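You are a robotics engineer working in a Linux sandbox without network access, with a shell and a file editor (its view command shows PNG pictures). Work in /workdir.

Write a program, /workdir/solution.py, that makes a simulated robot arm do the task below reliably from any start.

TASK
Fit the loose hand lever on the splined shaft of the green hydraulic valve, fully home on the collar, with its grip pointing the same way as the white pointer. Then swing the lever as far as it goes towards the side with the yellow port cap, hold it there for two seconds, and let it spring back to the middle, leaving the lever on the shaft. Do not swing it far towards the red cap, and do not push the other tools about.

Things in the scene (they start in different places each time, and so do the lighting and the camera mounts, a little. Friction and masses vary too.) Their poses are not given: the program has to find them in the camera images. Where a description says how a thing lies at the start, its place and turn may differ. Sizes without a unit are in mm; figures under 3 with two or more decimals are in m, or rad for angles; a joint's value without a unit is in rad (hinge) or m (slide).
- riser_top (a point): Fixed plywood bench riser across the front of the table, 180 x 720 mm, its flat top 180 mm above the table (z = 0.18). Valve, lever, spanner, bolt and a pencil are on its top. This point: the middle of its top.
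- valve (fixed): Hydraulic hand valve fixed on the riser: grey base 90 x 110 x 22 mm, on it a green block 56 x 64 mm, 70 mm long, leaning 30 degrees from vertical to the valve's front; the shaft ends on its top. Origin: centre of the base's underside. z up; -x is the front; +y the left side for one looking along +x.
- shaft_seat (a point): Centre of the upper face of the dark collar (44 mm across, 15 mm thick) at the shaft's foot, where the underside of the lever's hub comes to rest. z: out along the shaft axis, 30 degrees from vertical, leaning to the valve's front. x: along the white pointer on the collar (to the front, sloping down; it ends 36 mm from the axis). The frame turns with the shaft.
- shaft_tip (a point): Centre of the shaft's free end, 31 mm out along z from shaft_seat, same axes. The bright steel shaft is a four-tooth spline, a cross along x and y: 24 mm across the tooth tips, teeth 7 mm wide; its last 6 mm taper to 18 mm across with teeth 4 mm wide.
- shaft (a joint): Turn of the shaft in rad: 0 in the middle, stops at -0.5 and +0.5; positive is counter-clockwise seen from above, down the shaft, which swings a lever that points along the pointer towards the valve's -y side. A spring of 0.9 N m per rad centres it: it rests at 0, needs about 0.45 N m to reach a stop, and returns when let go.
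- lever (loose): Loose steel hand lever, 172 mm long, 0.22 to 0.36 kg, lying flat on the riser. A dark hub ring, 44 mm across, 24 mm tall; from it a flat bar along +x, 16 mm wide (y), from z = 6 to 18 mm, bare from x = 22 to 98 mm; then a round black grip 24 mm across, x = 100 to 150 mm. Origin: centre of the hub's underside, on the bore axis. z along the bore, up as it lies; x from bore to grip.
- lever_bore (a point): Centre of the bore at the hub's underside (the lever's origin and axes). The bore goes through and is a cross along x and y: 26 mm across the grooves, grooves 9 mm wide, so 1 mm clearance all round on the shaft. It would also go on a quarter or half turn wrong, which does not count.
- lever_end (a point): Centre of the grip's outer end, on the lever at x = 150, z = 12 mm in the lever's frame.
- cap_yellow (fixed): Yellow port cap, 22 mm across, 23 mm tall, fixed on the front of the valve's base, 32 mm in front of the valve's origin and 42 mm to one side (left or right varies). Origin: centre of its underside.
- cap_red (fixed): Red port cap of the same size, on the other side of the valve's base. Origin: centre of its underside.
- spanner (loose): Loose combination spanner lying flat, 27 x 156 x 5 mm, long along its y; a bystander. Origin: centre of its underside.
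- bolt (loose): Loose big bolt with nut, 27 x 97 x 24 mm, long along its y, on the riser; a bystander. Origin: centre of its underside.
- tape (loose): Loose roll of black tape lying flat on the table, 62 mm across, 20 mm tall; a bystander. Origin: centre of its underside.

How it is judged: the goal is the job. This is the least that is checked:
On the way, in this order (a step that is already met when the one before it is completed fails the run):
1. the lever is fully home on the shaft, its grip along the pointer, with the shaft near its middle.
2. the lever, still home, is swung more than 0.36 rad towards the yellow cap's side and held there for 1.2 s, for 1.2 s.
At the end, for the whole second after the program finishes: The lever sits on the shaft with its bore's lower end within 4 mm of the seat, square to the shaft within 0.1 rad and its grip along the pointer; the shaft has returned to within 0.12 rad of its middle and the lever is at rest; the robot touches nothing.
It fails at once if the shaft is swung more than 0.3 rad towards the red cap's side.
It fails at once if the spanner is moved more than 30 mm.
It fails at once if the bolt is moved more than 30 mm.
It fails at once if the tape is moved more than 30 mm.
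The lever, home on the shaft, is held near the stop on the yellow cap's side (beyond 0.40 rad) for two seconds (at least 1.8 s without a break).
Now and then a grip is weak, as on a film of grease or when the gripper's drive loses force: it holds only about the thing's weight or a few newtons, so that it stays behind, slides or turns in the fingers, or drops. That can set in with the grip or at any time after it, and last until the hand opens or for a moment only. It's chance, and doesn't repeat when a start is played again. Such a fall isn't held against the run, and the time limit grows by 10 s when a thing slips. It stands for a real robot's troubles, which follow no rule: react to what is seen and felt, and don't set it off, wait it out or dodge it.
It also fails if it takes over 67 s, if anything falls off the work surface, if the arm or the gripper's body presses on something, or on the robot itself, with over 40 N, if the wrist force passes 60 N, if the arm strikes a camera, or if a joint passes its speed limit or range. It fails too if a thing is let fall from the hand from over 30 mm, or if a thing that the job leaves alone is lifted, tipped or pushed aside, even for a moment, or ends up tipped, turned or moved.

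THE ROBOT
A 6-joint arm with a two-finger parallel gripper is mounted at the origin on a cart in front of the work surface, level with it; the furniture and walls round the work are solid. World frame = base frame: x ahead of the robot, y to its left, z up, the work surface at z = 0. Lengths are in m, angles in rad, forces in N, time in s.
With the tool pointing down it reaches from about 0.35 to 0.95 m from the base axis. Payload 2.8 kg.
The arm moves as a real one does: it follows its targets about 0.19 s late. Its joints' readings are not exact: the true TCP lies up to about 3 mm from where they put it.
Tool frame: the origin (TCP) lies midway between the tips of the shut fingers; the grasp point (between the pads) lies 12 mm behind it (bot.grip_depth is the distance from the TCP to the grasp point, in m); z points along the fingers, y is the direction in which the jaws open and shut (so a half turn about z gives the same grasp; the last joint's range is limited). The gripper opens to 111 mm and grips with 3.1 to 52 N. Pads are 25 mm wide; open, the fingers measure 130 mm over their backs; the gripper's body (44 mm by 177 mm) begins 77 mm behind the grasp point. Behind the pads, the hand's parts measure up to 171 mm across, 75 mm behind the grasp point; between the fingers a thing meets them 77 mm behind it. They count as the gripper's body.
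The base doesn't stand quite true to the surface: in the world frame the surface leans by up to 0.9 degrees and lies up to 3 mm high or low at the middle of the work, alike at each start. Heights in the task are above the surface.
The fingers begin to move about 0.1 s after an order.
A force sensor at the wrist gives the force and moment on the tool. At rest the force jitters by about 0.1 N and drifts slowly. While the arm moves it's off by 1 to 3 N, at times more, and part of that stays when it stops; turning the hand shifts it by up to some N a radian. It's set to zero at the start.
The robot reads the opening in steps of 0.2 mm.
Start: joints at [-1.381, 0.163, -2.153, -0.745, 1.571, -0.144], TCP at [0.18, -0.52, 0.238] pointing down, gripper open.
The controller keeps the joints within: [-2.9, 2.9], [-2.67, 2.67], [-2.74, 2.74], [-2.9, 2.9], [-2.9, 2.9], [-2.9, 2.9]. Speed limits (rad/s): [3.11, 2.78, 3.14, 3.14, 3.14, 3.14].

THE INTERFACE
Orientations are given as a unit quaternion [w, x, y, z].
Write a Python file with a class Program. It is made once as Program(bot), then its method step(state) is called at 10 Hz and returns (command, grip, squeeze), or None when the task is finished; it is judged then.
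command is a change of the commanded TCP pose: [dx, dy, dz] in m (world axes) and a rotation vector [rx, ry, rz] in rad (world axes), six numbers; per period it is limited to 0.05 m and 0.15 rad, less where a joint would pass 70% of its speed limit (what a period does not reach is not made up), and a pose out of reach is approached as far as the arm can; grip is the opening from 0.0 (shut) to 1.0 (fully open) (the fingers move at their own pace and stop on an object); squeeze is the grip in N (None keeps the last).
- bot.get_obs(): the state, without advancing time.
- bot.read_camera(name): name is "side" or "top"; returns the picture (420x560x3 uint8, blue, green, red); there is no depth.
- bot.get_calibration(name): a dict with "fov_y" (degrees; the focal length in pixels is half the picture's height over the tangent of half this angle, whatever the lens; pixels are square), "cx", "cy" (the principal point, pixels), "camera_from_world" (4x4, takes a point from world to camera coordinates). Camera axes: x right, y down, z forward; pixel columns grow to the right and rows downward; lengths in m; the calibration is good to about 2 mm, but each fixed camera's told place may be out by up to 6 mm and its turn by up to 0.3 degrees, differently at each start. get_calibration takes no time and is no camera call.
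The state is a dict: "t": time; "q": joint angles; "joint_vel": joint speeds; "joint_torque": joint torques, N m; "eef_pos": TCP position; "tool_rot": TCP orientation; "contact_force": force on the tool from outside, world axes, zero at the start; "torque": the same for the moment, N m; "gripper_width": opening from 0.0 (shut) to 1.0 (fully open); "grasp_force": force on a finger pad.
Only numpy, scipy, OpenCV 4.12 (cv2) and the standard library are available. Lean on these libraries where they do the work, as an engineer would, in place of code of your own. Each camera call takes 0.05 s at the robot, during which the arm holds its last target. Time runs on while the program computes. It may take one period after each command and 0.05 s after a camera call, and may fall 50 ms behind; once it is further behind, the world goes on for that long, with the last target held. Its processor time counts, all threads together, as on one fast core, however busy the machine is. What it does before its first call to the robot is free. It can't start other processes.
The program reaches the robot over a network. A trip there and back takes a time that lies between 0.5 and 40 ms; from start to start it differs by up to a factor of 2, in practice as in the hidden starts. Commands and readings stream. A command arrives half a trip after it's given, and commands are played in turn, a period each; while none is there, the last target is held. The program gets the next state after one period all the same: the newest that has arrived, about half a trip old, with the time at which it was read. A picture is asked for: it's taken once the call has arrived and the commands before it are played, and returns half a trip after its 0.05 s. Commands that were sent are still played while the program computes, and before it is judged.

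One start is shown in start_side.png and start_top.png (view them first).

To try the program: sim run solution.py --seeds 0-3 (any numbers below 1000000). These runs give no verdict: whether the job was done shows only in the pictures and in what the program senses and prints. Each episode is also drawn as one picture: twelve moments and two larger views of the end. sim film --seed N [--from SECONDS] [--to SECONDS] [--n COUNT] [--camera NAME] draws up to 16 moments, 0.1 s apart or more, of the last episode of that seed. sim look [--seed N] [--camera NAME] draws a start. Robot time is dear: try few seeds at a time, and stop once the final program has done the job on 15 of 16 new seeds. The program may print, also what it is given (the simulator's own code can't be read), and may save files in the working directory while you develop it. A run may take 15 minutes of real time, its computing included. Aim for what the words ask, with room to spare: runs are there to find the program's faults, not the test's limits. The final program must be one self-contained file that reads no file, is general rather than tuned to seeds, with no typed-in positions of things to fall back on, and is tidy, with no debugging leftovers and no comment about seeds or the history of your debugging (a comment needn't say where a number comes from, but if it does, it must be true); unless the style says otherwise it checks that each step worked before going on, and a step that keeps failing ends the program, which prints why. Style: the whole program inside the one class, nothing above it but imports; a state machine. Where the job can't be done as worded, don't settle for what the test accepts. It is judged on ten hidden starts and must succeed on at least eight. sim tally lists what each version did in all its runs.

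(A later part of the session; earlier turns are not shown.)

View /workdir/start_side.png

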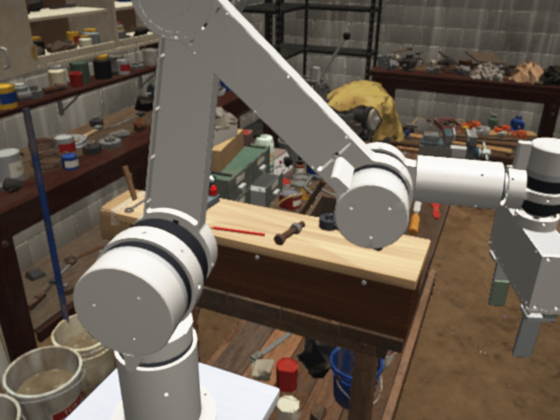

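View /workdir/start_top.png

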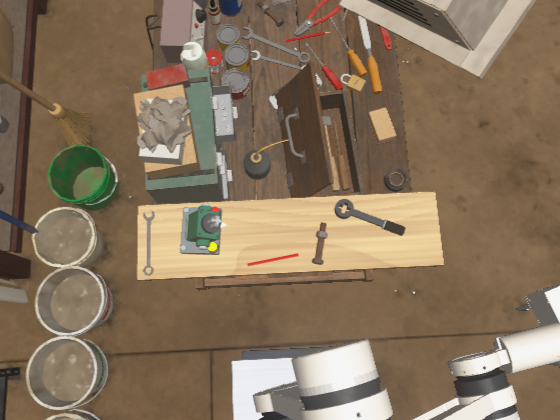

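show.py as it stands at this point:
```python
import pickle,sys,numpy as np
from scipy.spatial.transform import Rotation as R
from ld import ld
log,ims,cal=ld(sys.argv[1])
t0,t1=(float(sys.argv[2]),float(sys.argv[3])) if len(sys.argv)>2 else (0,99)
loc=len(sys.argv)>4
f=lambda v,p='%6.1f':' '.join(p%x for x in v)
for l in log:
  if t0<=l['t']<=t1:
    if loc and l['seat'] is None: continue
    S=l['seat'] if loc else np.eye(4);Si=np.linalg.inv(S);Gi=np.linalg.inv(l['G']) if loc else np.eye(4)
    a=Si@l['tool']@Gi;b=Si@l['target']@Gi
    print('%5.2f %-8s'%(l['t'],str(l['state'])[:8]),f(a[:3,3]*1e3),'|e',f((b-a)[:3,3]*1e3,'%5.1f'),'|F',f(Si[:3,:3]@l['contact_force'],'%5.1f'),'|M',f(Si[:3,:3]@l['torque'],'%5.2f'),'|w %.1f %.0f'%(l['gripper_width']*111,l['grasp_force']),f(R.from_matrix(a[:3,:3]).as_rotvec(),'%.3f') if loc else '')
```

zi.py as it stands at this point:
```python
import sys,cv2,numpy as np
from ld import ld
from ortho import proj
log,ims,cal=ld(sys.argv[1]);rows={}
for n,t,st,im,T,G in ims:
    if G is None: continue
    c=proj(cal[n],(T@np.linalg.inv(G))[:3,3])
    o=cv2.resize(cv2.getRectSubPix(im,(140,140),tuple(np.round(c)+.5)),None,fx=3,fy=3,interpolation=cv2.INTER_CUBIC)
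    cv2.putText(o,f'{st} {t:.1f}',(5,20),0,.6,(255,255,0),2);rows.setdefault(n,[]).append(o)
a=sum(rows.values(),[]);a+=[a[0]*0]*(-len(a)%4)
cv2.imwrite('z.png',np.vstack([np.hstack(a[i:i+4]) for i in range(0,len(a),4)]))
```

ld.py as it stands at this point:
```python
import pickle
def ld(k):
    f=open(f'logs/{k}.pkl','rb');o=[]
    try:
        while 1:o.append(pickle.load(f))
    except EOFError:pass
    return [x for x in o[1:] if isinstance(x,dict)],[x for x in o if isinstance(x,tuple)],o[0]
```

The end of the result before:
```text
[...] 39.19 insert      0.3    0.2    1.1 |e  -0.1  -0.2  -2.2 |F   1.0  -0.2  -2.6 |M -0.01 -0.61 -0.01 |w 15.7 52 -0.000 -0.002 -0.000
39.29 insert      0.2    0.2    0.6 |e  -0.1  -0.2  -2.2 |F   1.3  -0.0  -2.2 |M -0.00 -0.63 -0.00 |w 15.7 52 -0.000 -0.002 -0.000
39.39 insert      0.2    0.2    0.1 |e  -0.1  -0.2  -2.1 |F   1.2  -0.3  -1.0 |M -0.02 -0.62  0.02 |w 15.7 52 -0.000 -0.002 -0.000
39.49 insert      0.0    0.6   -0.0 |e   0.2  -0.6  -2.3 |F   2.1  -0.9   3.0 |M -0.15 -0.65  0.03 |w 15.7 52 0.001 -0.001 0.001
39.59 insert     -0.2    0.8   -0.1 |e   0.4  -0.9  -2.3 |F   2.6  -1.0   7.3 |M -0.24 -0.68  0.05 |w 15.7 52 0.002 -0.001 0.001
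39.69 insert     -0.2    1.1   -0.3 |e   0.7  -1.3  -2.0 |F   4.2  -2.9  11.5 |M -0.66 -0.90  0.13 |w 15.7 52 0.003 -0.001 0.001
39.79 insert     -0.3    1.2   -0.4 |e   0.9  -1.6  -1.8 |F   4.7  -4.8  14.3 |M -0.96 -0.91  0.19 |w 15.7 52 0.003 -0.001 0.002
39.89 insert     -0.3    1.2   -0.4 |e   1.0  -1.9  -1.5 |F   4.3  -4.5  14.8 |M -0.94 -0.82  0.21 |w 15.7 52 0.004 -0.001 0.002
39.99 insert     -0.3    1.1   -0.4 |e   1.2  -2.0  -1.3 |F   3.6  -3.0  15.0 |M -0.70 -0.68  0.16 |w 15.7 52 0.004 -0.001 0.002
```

```bash
cd /workdir; cp logs/893111.pkl logs/A.pkl; python3 show.py A 3.5 7.5 | awk 'NR%2==0'; echo; python3 show.py A 15.8 18;echo; python3 show.py A 40 57.5 l | awk 'NR%2==0'; python3 zi.py A
```

View /workdir/z.png

View /workdir/pics/film_16_0.png

```text
 3.65 grasp     448.3 -225.7  185.2 |e  -0.3   0.5  -1.2 |F  -0.3   0.1  -0.1 |M  0.01  0.03  0.01 |w 50.0 0 
 3.85 grasp     448.2 -225.6  185.1 |e  -0.3   0.4  -1.1 |F  -0.3   0.0  -0.1 |M  0.00  0.01  0.02 |w 34.7 0 
 4.05 grasp     448.1 -225.5  185.0 |e  -0.2   0.4  -1.0 |F  -0.4  -0.1  -0.3 |M -0.03  0.10  0.01 |w 15.7 52 
 4.25 grasp     448.4 -225.7  185.0 |e  -0.4   0.6   1.7 |F  -1.6   1.5   7.4 |M  0.31  0.36  0.02 |w 15.7 52 
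 4.45 grasp     448.4 -225.7  185.0 |e  -0.4   0.6  10.4 |F  -1.6   1.6   7.5 |M  0.32  0.36  0.01 |w 15.7 52 
 4.65 grasp     445.8 -223.9  185.1 |e   2.1  -1.2  19.2 |F   0.6  -0.2  -1.6 |M -0.19 -0.06  0.02 |w 15.7 52 
 4.85 grasp     446.6 -224.4  196.5 |e   1.4  -0.7  16.6 |F   0.3  -0.9  -3.2 |M -0.03 -0.02 -0.00 |w 15.7 52 
 5.05 grasp     447.7 -225.3  208.4 |e   0.2   0.1  13.7 |F   0.1  -0.3  -4.4 |M -0.21 -0.03  0.01 |w 15.5 52 
 5.25 grasp     448.0 -225.4  217.5 |e  -0.0   0.3  11.0 |F  -0.1  -1.4  -2.6 |M -0.04  0.00  0.00 |w 15.5 52 
 5.45 sight     448.1 -225.6  226.1 |e  -0.6   2.8   3.4 |F  -0.3  -0.2  -2.4 |M -0.03  0.01  0.01 |w 15.5 52 
 5.65 sight     447.6 -225.2  229.2 |e  -4.7  31.0   6.8 |F  -0.3  -0.0  -2.5 |M -0.03 -0.01  0.01 |w 15.5 52 
 5.85 sight     446.2 -212.2  232.3 |e -11.6  68.1  15.0 |F   0.5  -1.3  -3.7 |M -0.13 -0.01 -0.01 |w 15.5 52 
 6.05 sight     442.9 -174.1  245.4 |e -16.4  80.2  13.2 |F   0.3  -0.2  -2.3 |M -0.16 -0.02  0.00 |w 15.5 52 
 6.25 sight     435.1 -125.0  257.6 |e -16.9  81.2  12.4 |F  -1.5  -1.0  -2.1 |M -0.24  0.03 -0.02 |w 15.5 52 
 6.45 sight     426.9  -74.8  269.0 |e -16.9  81.1  12.3 |F  -0.1   0.5  -3.3 |M -0.35  0.07  0.01 |w 15.5 52 
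 6.65 sight     418.7  -24.4  280.4 |e -16.0  75.2  11.0 |F   1.8  -0.8  -3.0 |M -0.47  0.08 -0.00 |w 15.5 52 
 6.85 sight     409.6   24.6  290.5 |e  -8.8  37.7   3.4 |F   2.0  -0.1  -0.6 |M -0.47  0.11  0.01 |w 15.5 52 
 7.05 sight     403.2   53.9  296.2 |e  -2.4   8.5  -2.3 |F   0.1  -0.4  -1.5 |M -0.52  0.15  0.01 |w 15.5 52 
 7.25 sight     401.4   60.6  295.0 |e  -0.6   1.8  -1.0 |F   0.1   0.2  -3.3 |M -0.62  0.14  0.01 |w 15.5 52 
 7.45 put_down  401.1   61.5  294.4 |e   0.4  -3.5  -1.0 |F   0.4  -0.2  -2.6 |M -0.62  0.15 -0.02 |w 15.5 52 

15.82 grasp     455.7 -228.6  203.9 |e  -1.0   2.1 -19.9 |F   0.4   0.3   0.1 |M -0.00  0.00  0.01 |w 50.0 0 
15.93 grasp     455.6 -228.5  195.3 |e  -0.9   2.0 -11.3 |F   0.8   0.4  -1.3 |M  0.02 -0.00  0.00 |w 50.0 0 
16.02 grasp     454.9 -228.0  188.3 |e  -0.2   1.5  -4.3 |F   0.3  -0.8  -0.2 |M -0.02 -0.01  0.02 |w 50.0 0 
16.12 grasp     454.6 -227.7  185.3 |e   0.1   1.3  -1.3 |F   0.2  -0.1  -0.6 |M -0.00  0.00 -0.01 |w 50.0 0 
16.23 grasp     455.0 -227.3  185.2 |e  -0.3   0.8  -1.2 |F   0.2  -0.0  -0.2 |M -0.01  0.00 -0.01 |w 50.0 0 
16.32 grasp     455.1 -227.0  185.3 |e  -0.4   0.6  -1.3 |F  -0.1  -0.0   0.2 |M -0.00 -0.01 -0.00 |w 50.0 0 
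16.43 grasp     455.1 -227.0  185.2 |e  -0.4   0.5  -1.2 |F  -0.2   0.0   0.2 |M  0.00  0.00 -0.01 |w 50.0 0 
16.52 grasp     455.0 -227.0  185.2 |e  -0.3   0.5  -1.2 |F  -0.1   0.3   0.2 |M -0.00  0.00 -0.01 |w 45.8 0 
16.62 grasp     455.0 -226.9  185.1 |e  -0.3   0.4  -1.1 |F  -0.0   0.1   0.0 |M -0.01  0.00 -0.01 |w 34.7 0 
16.73 grasp     454.9 -226.9  185.0 |e  -0.2   0.4  -1.0 |F  -0.4   0.5  -0.1 |M  0.03  0.14  0.00 |w 22.6 0 
16.82 grasp     454.9 -226.8  185.1 |e  -0.2   0.4  -1.1 |F  -0.2   0.0   0.0 |M  0.03  0.08 -0.01 |w 15.7 52 
16.93 grasp     455.0 -226.8  185.0 |e  -0.3   0.4  -0.5 |F  -1.3   1.1   5.4 |M  0.21  0.33  0.00 |w 15.7 52 
17.02 grasp     455.1 -226.9  184.8 |e  -0.4   0.4   1.8 |F   0.2  -0.2   2.0 |M -0.04 -0.04  0.02 |w 15.9 17 
17.12 grasp     455.0 -226.9  184.7 |e  -0.3   0.4   6.2 |F   0.6  -0.1   1.5 |M -0.01 -0.08  0.00 |w 15.9 13 
17.23 grasp     455.0 -226.9  184.7 |e  -0.3   0.4  10.7 |F   0.6  -0.1   1.5 |M -0.02 -0.09  0.02 |w 15.9 13 
17.32 grasp     453.9 -226.1  184.0 |e   0.8  -0.4  15.9 |F   0.4  -0.2   0.9 |M -0.09 -0.18  0.00 |w 15.9 13 
17.43 grasp     451.6 -224.5  185.1 |e   3.1  -2.0  19.2 |F  -0.6   0.2  -3.0 |M -0.01 -0.01 -0.02 |w 15.9 13 
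17.52 grasp     452.8 -225.3  191.9 |e   1.9  -1.2  16.8 |F  -0.2   1.5  -3.1 |M -0.01  0.06  0.00 |w 15.7 13 
17.62 withdraw  454.3 -226.3  199.2 |e   0.4  -0.1   9.5 |F   0.3   1.1  -0.9 |M -0.00  0.00  0.01 |w 4.2 0 
17.73 withdraw  454.6 -226.6  204.3 |e   0.1   0.1   4.4 |F  -0.9   0.3  -0.3 |M -0.00  0.01 -0.01 |w 0.4 0 
17.82 withdraw  454.9 -226.8  208.1 |e  -0.2   0.3   0.6 |F   0.4   0.1   0.2 |M  0.01 -0.01  0.01 |w 4.6 0 
17.93 withdraw  454.9 -226.8  209.3 |e  -0.2   0.3  -0.5 |F   0.1   0.4  -0.2 |M  0.01 -0.00  0.01 |w 15.7 0 

40.19 loosen     -0.3    1.1   -0.4 |e   1.2  -2.0  -1.3 |F   2.5  -1.8  16.3 |M -0.44 -0.45  0.12 |w 15.7 52 0.004 -0.001 0.002
40.39 loosen      0.5    0.1   -1.4 |e   0.4  -0.9  -0.3 |F  -0.3  -0.1   0.2 |M  0.00 -0.33  0.02 |w 20.8 0 0.001 -0.001 0.001
40.73 swing       1.1   -0.7   -2.2 |e  -0.2  -0.2   0.5 |F  -0.3   0.2   0.4 |M  0.02 -0.33  0.00 |w 21.0 0 -0.002 -0.002 -0.001
40.93 swing       0.6   -0.9   -1.4 |e   0.3   0.0  -0.3 |F  -0.5  -0.1   0.2 |M  0.01 -0.32  0.00 |w 21.0 0 -0.001 -0.002 0.001
41.13 swing       0.6   -1.0   -1.3 |e   0.4   0.2  -0.4 |F  -0.5  -0.2   0.2 |M  0.01 -0.34  0.02 |w 21.0 0 -0.001 -0.002 0.003
41.33 swing       0.6   -1.5   -1.3 |e   0.4   0.7  -0.4 |F  -0.4   0.2   0.1 |M  0.03 -0.33 -0.00 |w 21.0 0 -0.001 -0.002 0.013
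41.53 swing       0.6   -2.5   -1.3 |e   0.4   1.7  -0.4 |F  -0.1   0.2   0.3 |M  0.00 -0.34 -0.02 |w 21.0 0 -0.001 -0.002 0.033
41.73 swing       1.0   -3.5   -2.0 |e   0.1   2.8   0.3 |F   0.0  -0.0   0.1 |M  0.01 -0.35  0.01 |w 21.0 0 -0.002 -0.002 0.066
41.93 swing       1.2   -1.8   -1.9 |e  -0.2   1.1   0.2 |F  -1.1  -0.6   1.1 |M -0.24 -0.11 -0.02 |w 21.0 1 -0.003 -0.002 0.116
42.13 swing       1.4   -1.2   -1.7 |e  -0.3   0.6   0.0 |F  -1.2  -1.7   1.0 |M -0.42  0.02 -0.05 |w 21.0 1 -0.002 -0.002 0.174
42.33 swing       1.5   -1.0   -1.7 |e  -0.3   0.5  -0.0 |F  -1.8  -2.8   1.9 |M -0.63  0.12 -0.05 |w 21.0 1 -0.003 -0.002 0.234
42.53 swing       1.7   -0.9   -1.7 |e  -0.5   0.4  -0.0 |F  -2.5  -5.2   2.2 |M -0.86  0.22 -0.07 |w 21.0 2 -0.003 -0.002 0.293
42.73 swing       1.7   -0.4   -1.3 |e  -0.5   0.1  -0.4 |F  -2.5  -5.1   2.8 |M -1.05  0.08 -0.08 |w 21.0 2 -0.001 -0.001 0.353
42.93 swing       2.1   -0.1   -1.2 |e  -0.9  -0.3  -0.5 |F  -3.2  -7.0   2.2 |M -1.30  0.22 -0.11 |w 21.0 2 -0.001 -0.001 0.411
43.13 swing       2.4    0.2   -1.1 |e  -1.2  -0.6  -0.6 |F  -2.9  -7.4   2.9 |M -1.44  0.22 -0.10 |w 21.0 3 -0.001 -0.001 0.454
43.33 swing       2.7    0.4   -1.0 |e  -1.5  -0.7  -0.7 |F  -3.8  -7.6   3.3 |M -1.54  0.29 -0.09 |w 21.0 3 -0.000 -0.001 0.479
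43.53 swing       2.8    0.5   -0.9 |e  -1.6  -0.8  -0.8 |F  -3.4  -8.2   3.1 |M -1.57  0.30 -0.11 |w 21.0 3 -0.000 -0.001 0.496
43.73 swing       3.0    0.6   -0.8 |e  -1.8  -0.9  -0.9 |F  -3.1  -8.6   3.1 |M -1.61  0.17 -0.11 |w 21.0 3 -0.000 -0.001 0.512
43.93 swing       3.2    0.8   -0.8 |e  -2.0  -1.0  -0.9 |F  -2.9  -8.3   3.0 |M -1.67  0.20 -0.12 |w 21.0 3 0.000 -0.001 0.527
44.13 swing       3.4    0.9   -0.7 |e  -2.1  -1.1  -1.0 |F  -3.3  -8.7   3.0 |M -1.69  0.22 -0.13 |w 21.0 3 0.000 -0.001 0.543
44.33 swing       3.6    1.0   -0.7 |e  -2.3  -1.2  -1.1 |F  -2.5  -9.8   2.8 |M -1.81  0.22 -0.13 |w 21.0 3 0.000 -0.001 0.558
44.53 swing       3.8    1.2   -0.6 |e  -2.5  -1.4  -1.1 |F  -3.0  -8.9   3.0 |M -1.80  0.13 -0.12 |w 21.0 3 0.001 -0.001 0.573
44.73 swing       3.9    1.3   -0.5 |e  -2.7  -1.5  -1.2 |F  -2.3  -9.7   2.8 |M -1.86  0.15 -0.14 |w 21.0 3 0.001 -0.001 0.587
44.93 swing       4.1    1.5   -0.4 |e  -2.9  -1.6  -1.3 |F  -3.3  -9.7   2.3 |M -1.94  0.23 -0.13 |w 21.0 3 0.001 -0.001 0.602
45.13 swing       4.3    1.6   -0.4 |e  -3.1  -1.7  -1.3 |F  -2.6 -10.4   3.7 |M -1.99  0.23 -0.13 |w 21.0 3 0.001 -0.001 0.615
45.33 swing       4.5    1.7   -0.3 |e  -3.3  -1.8  -1.4 |F  -2.2  -9.9   2.8 |M -1.98  0.04 -0.14 |w 21.0 3 0.001 -0.002 0.628
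45.53 swing       4.7    1.9   -0.2 |e  -3.4  -2.0  -1.5 |F  -2.2 -11.4   3.6 |M -2.23  0.13 -0.17 |w 21.0 4 0.001 -0.002 0.640
45.73 swing       4.8    1.6   -0.4 |e  -3.5  -1.7  -1.3 |F   0.2 -13.4   5.7 |M -2.60 -0.53 -0.17 |w 21.0 6 0.001 -0.002 0.651
45.93 swing       4.9    1.5   -0.6 |e  -3.6  -1.6  -1.2 |F   0.7 -15.3   6.9 |M -2.97 -0.66 -0.19 |w 21.2 6 0.001 -0.002 0.657
46.13 swing       4.9    1.5   -0.6 |e  -3.6  -1.6  -1.1 |F   1.0 -15.2   7.1 |M -2.99 -0.67 -0.18 |w 21.2 6 0.001 -0.002 0.658
46.33 swing       4.8    1.6   -0.6 |e  -3.6  -1.7  -1.1 |F   1.5 -15.0   6.9 |M -2.90 -0.72 -0.20 |w 21.2 6 0.001 -0.002 0.656
46.53 swing       4.7    1.8   -0.6 |e  -3.4  -1.9  -1.1 |F   2.2 -14.0   6.6 |M -2.72 -0.86 -0.18 |w 21.2 6 0.001 -0.002 0.651
46.73 swing       4.6    1.9   -0.6 |e  -3.3  -2.1  -1.1 |F   2.7 -13.1   6.6 |M -2.56 -0.96 -0.16 |w 21.2 6 0.001 -0.002 0.646
46.93 swing       4.5    2.1   -0.5 |e  -3.2  -2.2  -1.2 |F   2.9 -12.3   6.4 |M -2.44 -1.05 -0.14 |w 21.2 6 0.001 -0.002 0.643
47.13 swing       4.4    2.1   -0.6 |e  -3.2  -2.3  -1.1 |F   3.2 -12.1   6.3 |M -2.40 -1.09 -0.15 |w 21.2 6 0.001 -0.002 0.641
47.33 swing       4.4    2.2   -0.6 |e  -3.2  -2.3  -1.1 |F   3.3 -12.1   6.5 |M -2.40 -1.11 -0.16 |w 21.2 6 0.001 -0.002 0.641
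47.53 swing       4.4    2.2   -0.6 |e  -3.2  -2.3  -1.2 |F   3.7 -11.9   6.5 |M -2.39 -1.12 -0.13 |w 21.2 6 0.001 -0.002 0.640
47.73 release     4.4    2.2   -0.6 |e  -3.2  -2.3  -1.1 |F   3.5 -12.1   6.4 |M -2.36 -1.14 -0.14 |w 21.2 6 0.001 -0.002 0.640
47.93 release     4.4    2.2   -0.6 |e  -3.2  -2.3  -1.2 |F   3.2 -11.8   6.4 |M -2.35 -1.13 -0.13 |w 21.2 6 0.001 -0.002 0.640
48.13 release     4.3    2.2   -0.5 |e  -3.0  -2.4  -1.2 |F  -1.5  -6.1   2.3 |M -1.24 -0.03 -0.13 |w 32.9 2 0.001 -0.002 0.640
48.33 release     4.3    2.3   -0.5 |e  -3.0  -2.4  -1.2 |F  -1.5  -3.7   1.2 |M -0.74 -0.04 -0.10 |w 49.1 1 0.001 -0.002 0.640
48.53 release     2.9    1.7   -0.7 |e  -1.6  -1.8  -1.0 |F  -0.8  -2.4   0.3 |M -0.34 -0.15 -0.06 |w 65.4 1 0.001 -0.001 0.641
48.73 release     1.8    0.8   -1.4 |e  -0.6  -0.9  -0.3 |F  -0.2  -0.3   0.1 |M -0.09 -0.28 -0.02 |w 81.8 0 -0.001 -0.001 0.643
48.93 release     1.5    0.5   -1.6 |e  -0.2  -0.6  -0.2 |F  -0.5  -0.0   0.2 |M -0.02 -0.30  0.01 |w 98.2 0 -0.001 -0.001 0.644
49.13 release     1.4    0.4   -1.6 |e  -0.3  -0.6  -0.0 |F  -0.5  -0.1   0.4 |M  0.00 -0.33  0.03 |w 110.5 0 -0.001 -0.001 0.644
49.33 release     1.1    0.6   -1.0 |e  -1.4  -1.2   0.6 |F  -1.1   0.1   0.1 |M  0.02 -0.33 -0.01 |w 111.0 0 0.000 -0.002 0.641
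49.53 release    -1.3    2.6    1.7 |e  -0.1  -3.3  -0.0 |F  -0.1  -0.4   1.1 |M  0.01 -0.35  0.00 |w 111.0 0 0.007 -0.012 0.588
49.73 release    -3.9    3.4    4.9 |e   2.2  -3.9  -0.7 |F  -0.4   0.4   2.1 |M  0.01 -0.32  0.02 |w 111.0 0 0.011 -0.024 0.470
49.93 release    -5.3    3.0    7.1 |e   4.2  -3.2   0.0 |F  -0.9  -0.0  -1.1 |M  0.00 -0.33  0.01 |w 111.0 0 0.010 -0.028 0.335
50.13 release    -6.2    1.4    8.5 |e   6.1  -1.4   1.2 |F  -1.0  -0.2  -0.6 |M -0.01 -0.34 -0.00 |w 111.0 0 0.007 -0.027 0.203
50.33 release    -5.9    1.1   11.4 |e   6.6  -1.1   1.8 |F  -0.0  -0.3  -0.1 |M  0.00 -0.34  0.01 |w 111.0 0 0.009 -0.013 0.081
50.53 release    -3.4    0.4   12.4 |e   7.5  -0.4  18.3 |F   0.2  -0.9  -0.8 |M -0.00 -0.33  0.00 |w 111.0 0 0.004 -0.004 0.022
50.73 release     4.3   -3.1   18.0 |e   3.3   3.1  30.1 |F  -1.2   0.0   0.1 |M -0.01 -0.38  0.01 |w 111.0 0 -0.009 -0.005 -0.003
50.93 release     6.9   -2.5   35.9 |e   3.1   2.5  24.1 |F  -0.1  -0.9  -0.3 |M  0.00 -0.33 -0.01 |w 111.0 0 -0.005 -0.004 -0.002
51.13 release     9.6   -2.1   52.3 |e   0.4   2.1   7.7 |F   0.3  -0.1   0.1 |M  0.01 -0.34  0.02 |w 111.0 0 -0.002 -0.004 -0.002
51.33 release    10.2   -1.0   58.7 |e  -0.2   1.0   1.3 |F  -0.3   0.7  -0.2 |M  0.01 -0.32  0.01 |w 111.0 0 -0.001 -0.002 -0.001
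51.53 release    10.3   -0.3   59.6 |e  -0.3   0.3   0.4 |F  -0.1   0.1  -0.3 |M  0.00 -0.32  0.02 |w 111.0 0 -0.002 -0.002 -0.001
51.73 regrip     10.3    0.0   60.1 |e  -1.2  -0.0  -0.1 |F  -0.2   0.2  -0.2 |M  0.03 -0.34  0.00 |w 111.0 0 -0.001 -0.002 -0.001
52.02 regrip     10.1    0.3   60.4 |e  -5.1  -0.3  -0.4 |F   0.1   0.2   0.2 |M  0.01 -0.34  0.01 |w 106.8 0 -0.001 -0.002 -0.000
52.22 regrip      9.3    1.4   61.5 |e  -8.3  -1.4  -1.5 |F   0.0   0.2  -0.3 |M  0.01 -0.36 -0.02 |w 83.6 0 0.001 -0.001 -0.005
52.42 regrip      4.6    0.2   61.0 |e  -4.6  -0.2  -1.0 |F   0.3   0.1   1.2 |M -0.01 -0.34  0.00 |w 61.7 0 -0.001 -0.001 -0.004
52.62 regrip      0.3   -0.2   61.5 |e  -0.3   0.2  -1.5 |F  -0.1   0.3   0.2 |M  0.02 -0.33 -0.01 |w 60.1 0 0.001 -0.000 0.000
52.82 regrip     -0.6   -0.1   61.7 |e   0.6   0.1  -3.1 |F   0.1   0.5   0.1 |M  0.02 -0.33 -0.00 |w 59.9 0 0.002 -0.000 0.001
53.10 regrip     -0.5    0.4   60.9 |e   0.5  -0.4 -14.3 |F  -0.2  -0.2   0.3 |M -0.00 -0.34  0.00 |w 59.9 0 0.001 -0.000 0.001
53.30 regrip     -3.0    3.2   57.8 |e   3.0  -3.2 -25.2 |F   0.0   0.1   0.9 |M  0.03 -0.32 -0.00 |w 59.9 0 0.009 0.001 0.005
53.50 regrip     -1.7    2.3   43.0 |e   1.7  -2.3 -24.4 |F   0.8  -1.0   0.5 |M  0.01 -0.32  0.01 |w 59.9 0 0.004 0.000 0.002
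53.70 regrip     -1.7    2.4   29.0 |e   1.7  -2.4 -22.5 |F  -0.6   0.2  -0.3 |M  0.01 -0.34 -0.01 |w 59.9 0 0.004 0.000 0.002
53.90 regrip     -1.6    2.3   15.3 |e   1.6  -2.3 -10.1 |F  -0.2   0.0   0.3 |M  0.02 -0.35  0.00 |w 59.9 0 0.003 0.000 0.002
54.10 regrip     -0.4    1.1    6.9 |e   0.4  -1.1  -1.7 |F   0.2   0.6   0.0 |M  0.02 -0.35  0.01 |w 59.9 0 -0.001 -0.001 0.000
54.30 regrip     -0.4    0.7    6.5 |e   0.4  -0.7  -1.3 |F  -0.4   0.5   0.5 |M  0.01 -0.32  0.02 |w 59.9 0 0.001 -0.001 0.001
54.50 regrip     -0.2    0.4    6.3 |e   0.2  -0.4  -1.1 |F  -0.6   0.3   0.1 |M  0.01 -0.34  0.01 |w 55.9 0 0.001 -0.001 0.000
54.70 regrip     -0.2    0.3    6.2 |e   0.2  -0.3  -1.0 |F  -0.3   0.2   0.4 |M  0.02 -0.34 -0.00 |w 32.5 0 0.001 -0.001 0.000
54.90 regrip     -0.2    0.3    6.2 |e   0.2  -0.3  -1.0 |F  -0.7   0.2   0.7 |M  0.03 -0.29  0.01 |w 14.4 52 0.001 -0.001 0.000
55.10 insert     -0.1    0.3    5.9 |e  -0.1  -0.3  -1.7 |F  -2.0  -0.5   3.7 |M -0.14  0.10  0.03 |w 14.4 52 0.000 -0.001 0.000
55.30 insert     -0.2    0.8    5.7 |e  -0.0  -1.2  -1.7 |F   2.3  -4.5   9.7 |M -0.97 -0.68  0.19 |w 14.4 52 0.001 -0.002 0.000
55.50 insert     -0.1    0.9    5.5 |e   0.2  -1.7  -1.1 |F   3.4  -4.1  14.8 |M -0.92 -0.95  0.20 |w 14.4 52 0.003 -0.002 0.001
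55.70 insert     -0.1    0.8    5.4 |e   0.3  -2.0  -0.5 |F   2.3  -3.2  16.0 |M -0.72 -0.72  0.17 |w 14.4 52 0.003 -0.002 0.001
55.90 back_off   -0.1    0.7    5.4 |e   0.3  -1.9  -0.1 |F   1.7  -3.0  16.5 |M -0.67 -0.62  0.16 |w 14.4 52 0.003 -0.002 0.001
56.10 back_off   -0.1    0.7    5.4 |e   0.3  -1.9   2.0 |F   1.6  -3.1  16.6 |M -0.68 -0.61  0.16 |w 14.4 52 0.003 -0.002 0.001
56.30 back_off   -0.1    0.4    5.5 |e   0.3  -1.6   6.4 |F   1.0   1.5  12.2 |M  0.27 -0.36 -0.03 |w 14.4 52 0.002 -0.002 0.001
56.50 back_off    0.0   -2.7    6.0 |e   0.2   1.4  11.1 |F  -8.4  14.2   0.5 |M  2.75  1.40 -0.55 |w 14.4 52 -0.004 -0.003 -0.000
56.70 back_off    0.4   -4.0    9.3 |e  -0.3   2.8  13.1 |F  -3.2  19.0  -6.5 |M  3.68 -0.05 -0.80 |w 14.4 50 -0.008 -0.005 -0.001
56.90 withdraw    1.7   -5.6   13.0 |e  -1.5   4.4   9.4 |F  -0.5   0.2   0.3 |M -0.01 -0.36 -0.00 |w 0.4 0 -0.013 -0.006 -0.000
57.10 withdraw    0.3   -2.4   20.8 |e  -0.1   1.2   1.6 |F  -0.1  -0.1  -0.2 |M  0.01 -0.34  0.01 |w 15.7 0 -0.003 -0.003 0.001
57.30 withdraw    0.6   -1.4   22.1 |e  -0.4   0.2  14.0 |F  -0.0   0.1   0.5 |M  0.02 -0.33  0.01 |w 40.2 0 -0.002 -0.002 -0.001
57.50 withdraw    1.3   -1.5   26.4 |e  -1.1   0.3  31.0 |F   0.5   0.9  -0.9 |M  0.02 -0.34 -0.00 |w 49.7 0 -0.006 -0.003 -0.002
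```

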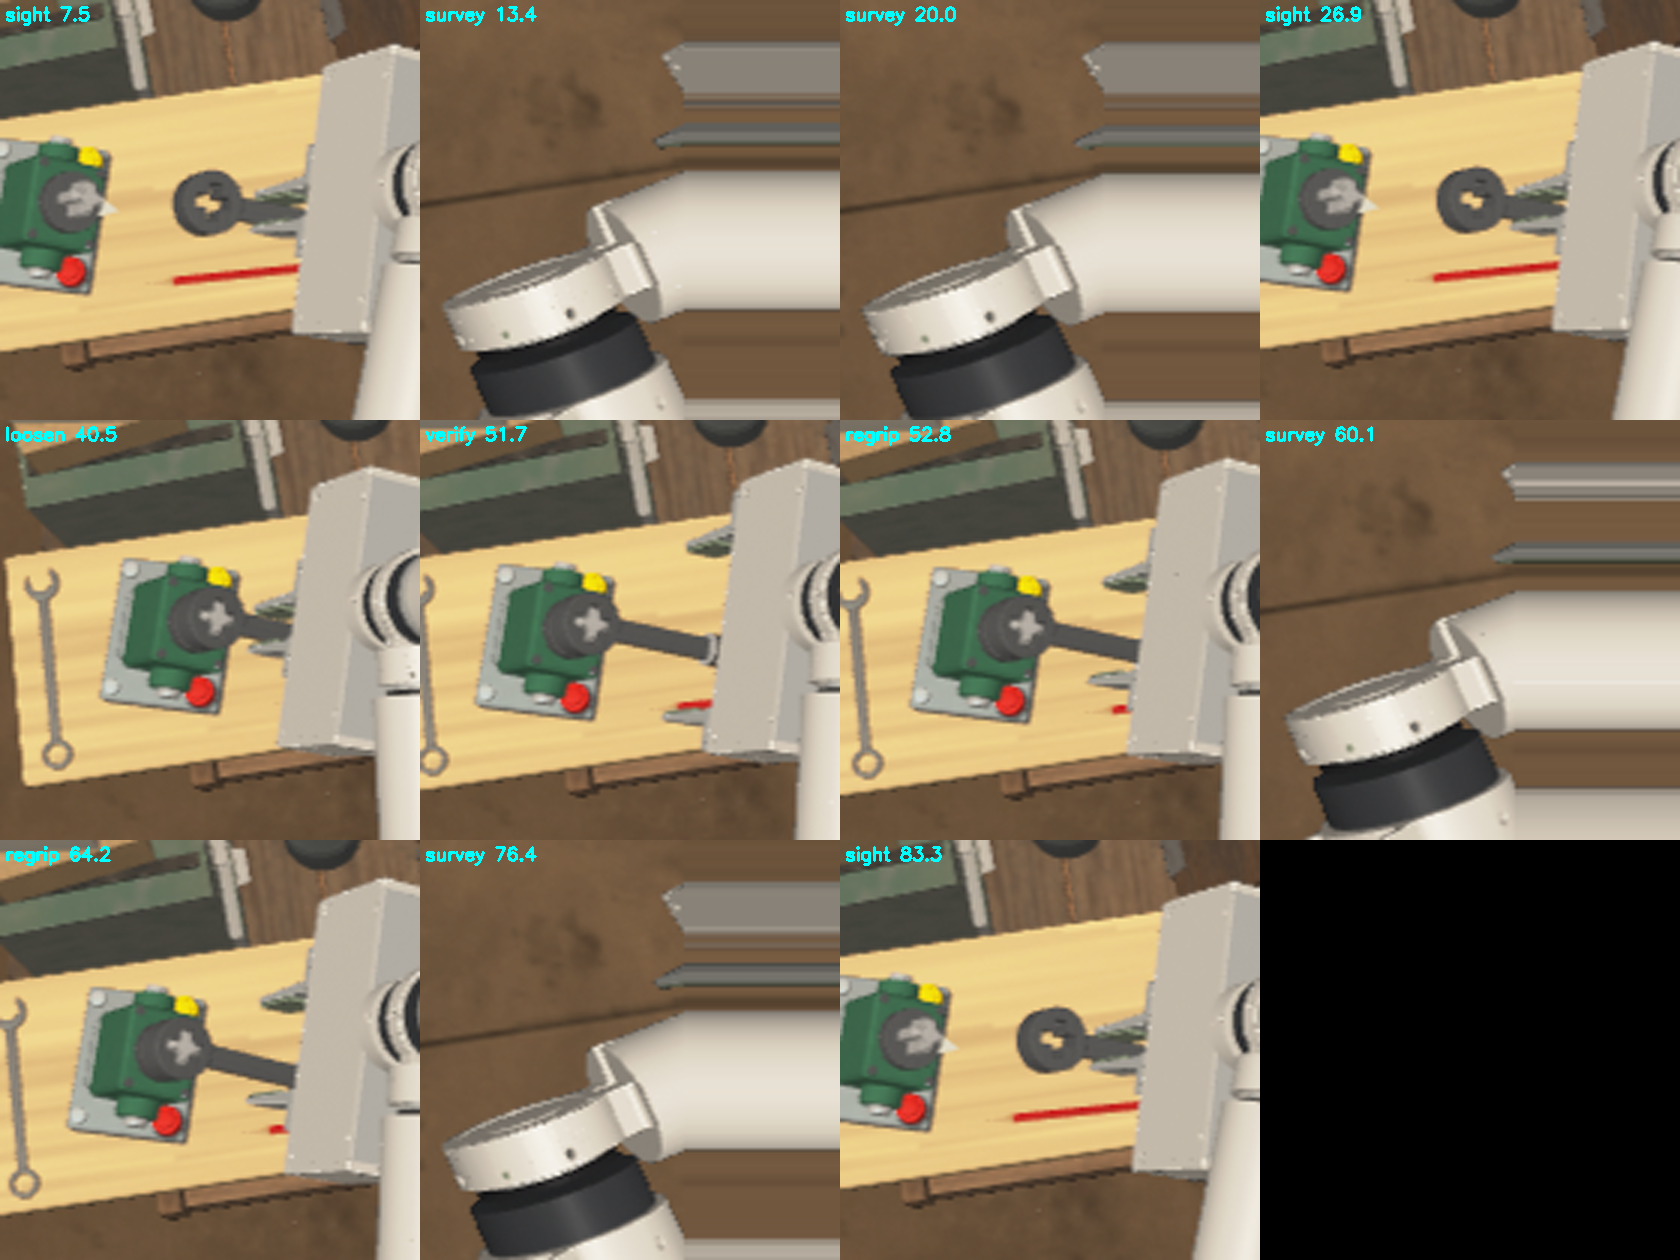

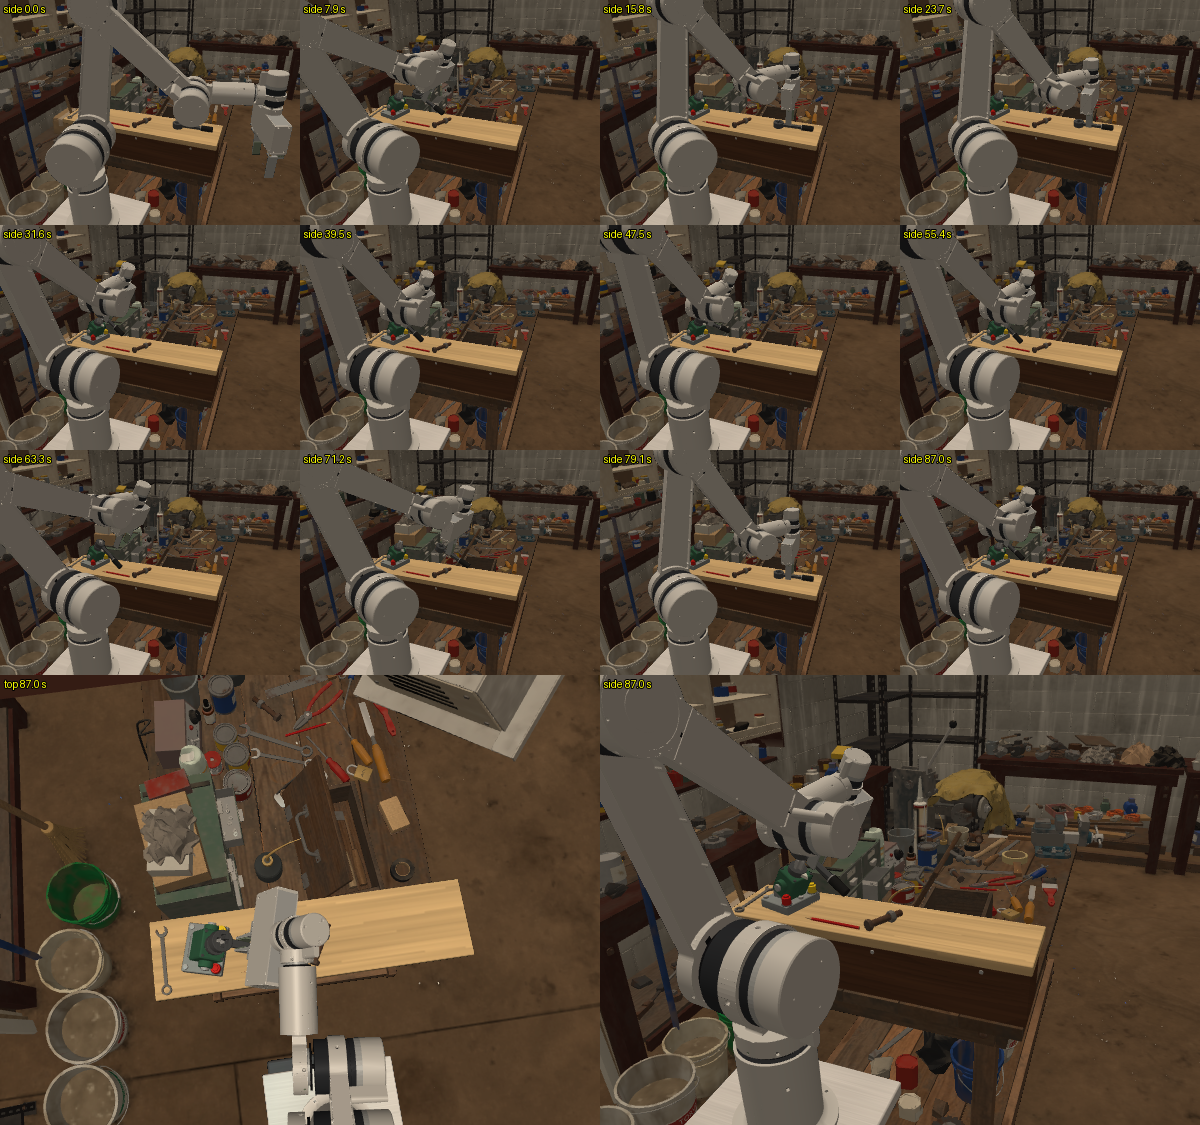

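```bash
cd /workdir; cat > off.py <<'E'
import numpy as np,cv2,importlib,sys
from ld import ld
from scipy.spatial.transform import Rotation
np.set_printoptions(precision=4,suppress=True,linewidth=160,legacy='1.25')
ns={};exec(open('parts/head.py').read()+open('parts/vision.py').read(),ns);P=ns['Program']
def mk(k,cam='top'):
    log,ims,cal=ld(k)
    class B:
        def get_calibration(s,n):return cal[cam]
        def get_obs(s):return log[0]
    p=P(B())
    if cam=='top':
        im=p.backdrop=ims[0][3];p.riser_centre,p.riser_mask,p.wood=p._find_riser(im);p.seen_seat,p.side=p._find_valve(im)
    return p,log,ims
E
cat > o1.py <<'E'
from off import *
p,log,ims=mk('A')
S=[i for i in ims if i[2]=='sight']
def run(D,z0,z1,a,w,r,ch=0):
    def model(eye):
        m=p._lever_model(eye);rim,bore=p._disc(D),p._cross(a,w)
        m[0 if eye[0]>p.GRASP_X else -1]=p._prism("hub", np.r_[rim, rim[0], bore[0], bore[::-1]], z0, z1);return m
    o=[]
    for n,t,st,im,T,G in S:
        e=T@np.linalg.inv(G);op=dict(backdrop=p.backdrop,focus=((0,0,.012),r))
        s,_,_=p._fit(im,model,e,(p.SHIFT_X,p.SHIFT_Y),(5,3),**op)
        s,er,_=p._fit(im,model,s,(p.SHIFT_X,p.SHIFT_Y,p.PITCH-.48*p.SHIFT_X),(2,1.5,1),**op)
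        d=np.linalg.inv(e)@s;o+=['%.1f %.1f p%.3f e%.2f |'%(*(p._apply(d,(0,0,.012))[:2]*1e3),Rotation.from_matrix(d[:3,:3]).as_rotvec()[1],er)]
    print((D,z0,z1,a,w,r),*o)
for r in(15,13):
  for D in(43.5,43,42.5):
    for z in(0,1):
      for a in(26.5,27.5): run(D,z,24-z,a,a-17,r)
o=[]
for n,t,st,im,T,G in ims:
    if st in('sight','loosen','verify','regrip'):
        c=p._project(p._apply(T@np.linalg.inv(G) if st=='sight' else p.seen_seat,(0,0,.012)))
        o.append(cv2.resize(cv2.getRectSubPix(im,(41,41),tuple(np.round(c))),None,fx=10,fy=10,interpolation=cv2.INTER_CUBIC))
o.append(o[0]*0)
cv2.imwrite('z.png',np.clip(np.vstack([np.hstack(o[:4]),np.hstack(o[4:8])])*1.8-30,0,255))
E
python3 o1.py
```

View /workdir/z.png

```text
(43.5, 0, 24, 26.5, 9.5, 15) -6.7 2.1 p-0.109 e4.16 | -3.8 3.0 p-0.051 e4.13 | -3.7 3.0 p-0.034 e4.11 |
(43.5, 0, 24, 27.5, 10.5, 15) -6.6 2.2 p-0.069 e4.96 | -3.7 3.1 p-0.001 e4.50 | -3.7 3.1 p-0.000 e4.55 |
(43.5, 1, 23, 26.5, 9.5, 15) -6.8 2.2 p-0.070 e4.07 | -3.9 3.1 p-0.000 e4.24 | -3.8 3.2 p-0.000 e4.15 |
(43.5, 1, 23, 27.5, 10.5, 15) -6.8 2.2 p-0.032 e4.64 | -3.9 3.1 p0.029 e4.68 | -3.7 3.0 p0.044 e4.52 |
(43, 0, 24, 26.5, 9.5, 15) -6.8 2.2 p-0.089 e4.17 | -3.8 3.1 p-0.035 e4.46 | -3.8 3.0 p-0.035 e4.30 |
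(43, 0, 24, 27.5, 10.5, 15) -6.7 2.2 p-0.059 e4.70 | -3.8 3.0 p0.010 e4.65 | -3.7 3.0 p0.000 e4.75 |
(43, 1, 23, 26.5, 9.5, 15) -6.8 2.2 p-0.068 e4.30 | -3.9 3.0 p-0.006 e4.85 | -3.9 3.0 p-0.002 e4.67 |
(43, 1, 23, 27.5, 10.5, 15) -6.8 2.2 p-0.030 e4.87 | -3.9 3.1 p0.041 e5.11 | -3.9 3.1 p0.047 e4.95 |
(42.5, 0, 24, 26.5, 9.5, 15) -6.8 2.2 p-0.091 e4.57 | -4.0 3.0 p-0.029 e5.06 | -4.0 3.0 p-0.030 e4.88 |
(42.5, 0, 24, 27.5, 10.5, 15) -6.8 2.1 p-0.061 e5.17 | -3.9 3.1 p0.004 e5.32 | -3.9 3.1 p-0.000 e5.28 |
(42.5, 1, 23, 26.5, 9.5, 15) -6.9 2.2 p-0.060 e5.08 | -4.1 3.1 p0.001 e5.64 | -4.0 3.1 p-0.001 e5.56 |
(42.5, 1, 23, 27.5, 10.5, 15) -6.9 2.3 p0.000 e5.48 | -4.0 3.1 p0.049 e5.90 | -3.9 3.0 p0.050 e5.47 |
(43.5, 0, 24, 26.5, 9.5, 13) -6.7 2.2 p-0.104 e4.50 | -3.8 3.0 p-0.046 e4.43 | -3.7 3.0 p-0.039 e4.33 |
(43.5, 0, 24, 27.5, 10.5, 13) -6.6 2.2 p-0.069 e5.61 | -3.7 3.0 p0.004 e4.83 | -3.7 3.0 p-0.002 e4.74 |
(43.5, 1, 23, 26.5, 9.5, 13) -6.8 2.2 p-0.072 e4.40 | -3.9 3.1 p0.000 e4.51 | -3.7 3.0 p-0.009 e4.44 |
(43.5, 1, 23, 27.5, 10.5, 13) -6.8 2.2 p-0.031 e5.11 | -3.8 3.1 p0.042 e4.84 | -3.7 3.0 p0.044 e4.78 |
(43, 0, 24, 26.5, 9.5, 13) -6.8 2.2 p-0.084 e4.55 | -3.9 3.0 p-0.030 e4.81 | -3.8 3.0 p-0.037 e4.68 |
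(43, 0, 24, 27.5, 10.5, 13) -6.8 2.2 p-0.059 e5.22 | -3.8 3.0 p0.004 e5.12 | -3.7 3.0 p0.016 e4.85 |
(43, 1, 23, 26.5, 9.5, 13) -6.8 2.2 p-0.067 e4.61 | -4.0 3.0 p-0.002 e5.22 | -3.9 3.0 p-0.006 e5.04 |
(43, 1, 23, 27.5, 10.5, 13) -6.9 2.3 p-0.025 e5.44 | -4.0 3.1 p0.044 e5.47 | -3.9 3.0 p0.047 e5.49 |
(42.5, 0, 24, 26.5, 9.5, 13) -6.8 2.2 p-0.089 e5.03 | -3.9 3.0 p-0.027 e5.54 | -3.9 3.0 p-0.027 e5.46 |
(42.5, 0, 24, 27.5, 10.5, 13) -6.8 2.1 p-0.057 e5.70 | -4.0 3.1 p0.002 e5.86 | -3.8 3.0 p0.031 e5.76 |
(42.5, 1, 23, 26.5, 9.5, 13) -6.9 2.2 p-0.055 e5.57 | -4.1 3.1 p0.006 e6.25 | -3.9 3.1 p0.000 e6.22 |
(42.5, 1, 23, 27.5, 10.5, 13) -6.8 2.2 p-0.001 e6.09 | -4.0 3.0 p0.051 e6.55 | -3.9 3.0 p0.050 e6.15 |
[ WARN:0@9.155] global loadsave.cpp:1063 imwrite_ Unsupported depth image for selected encoder is fallbacked to CV_8U.
```

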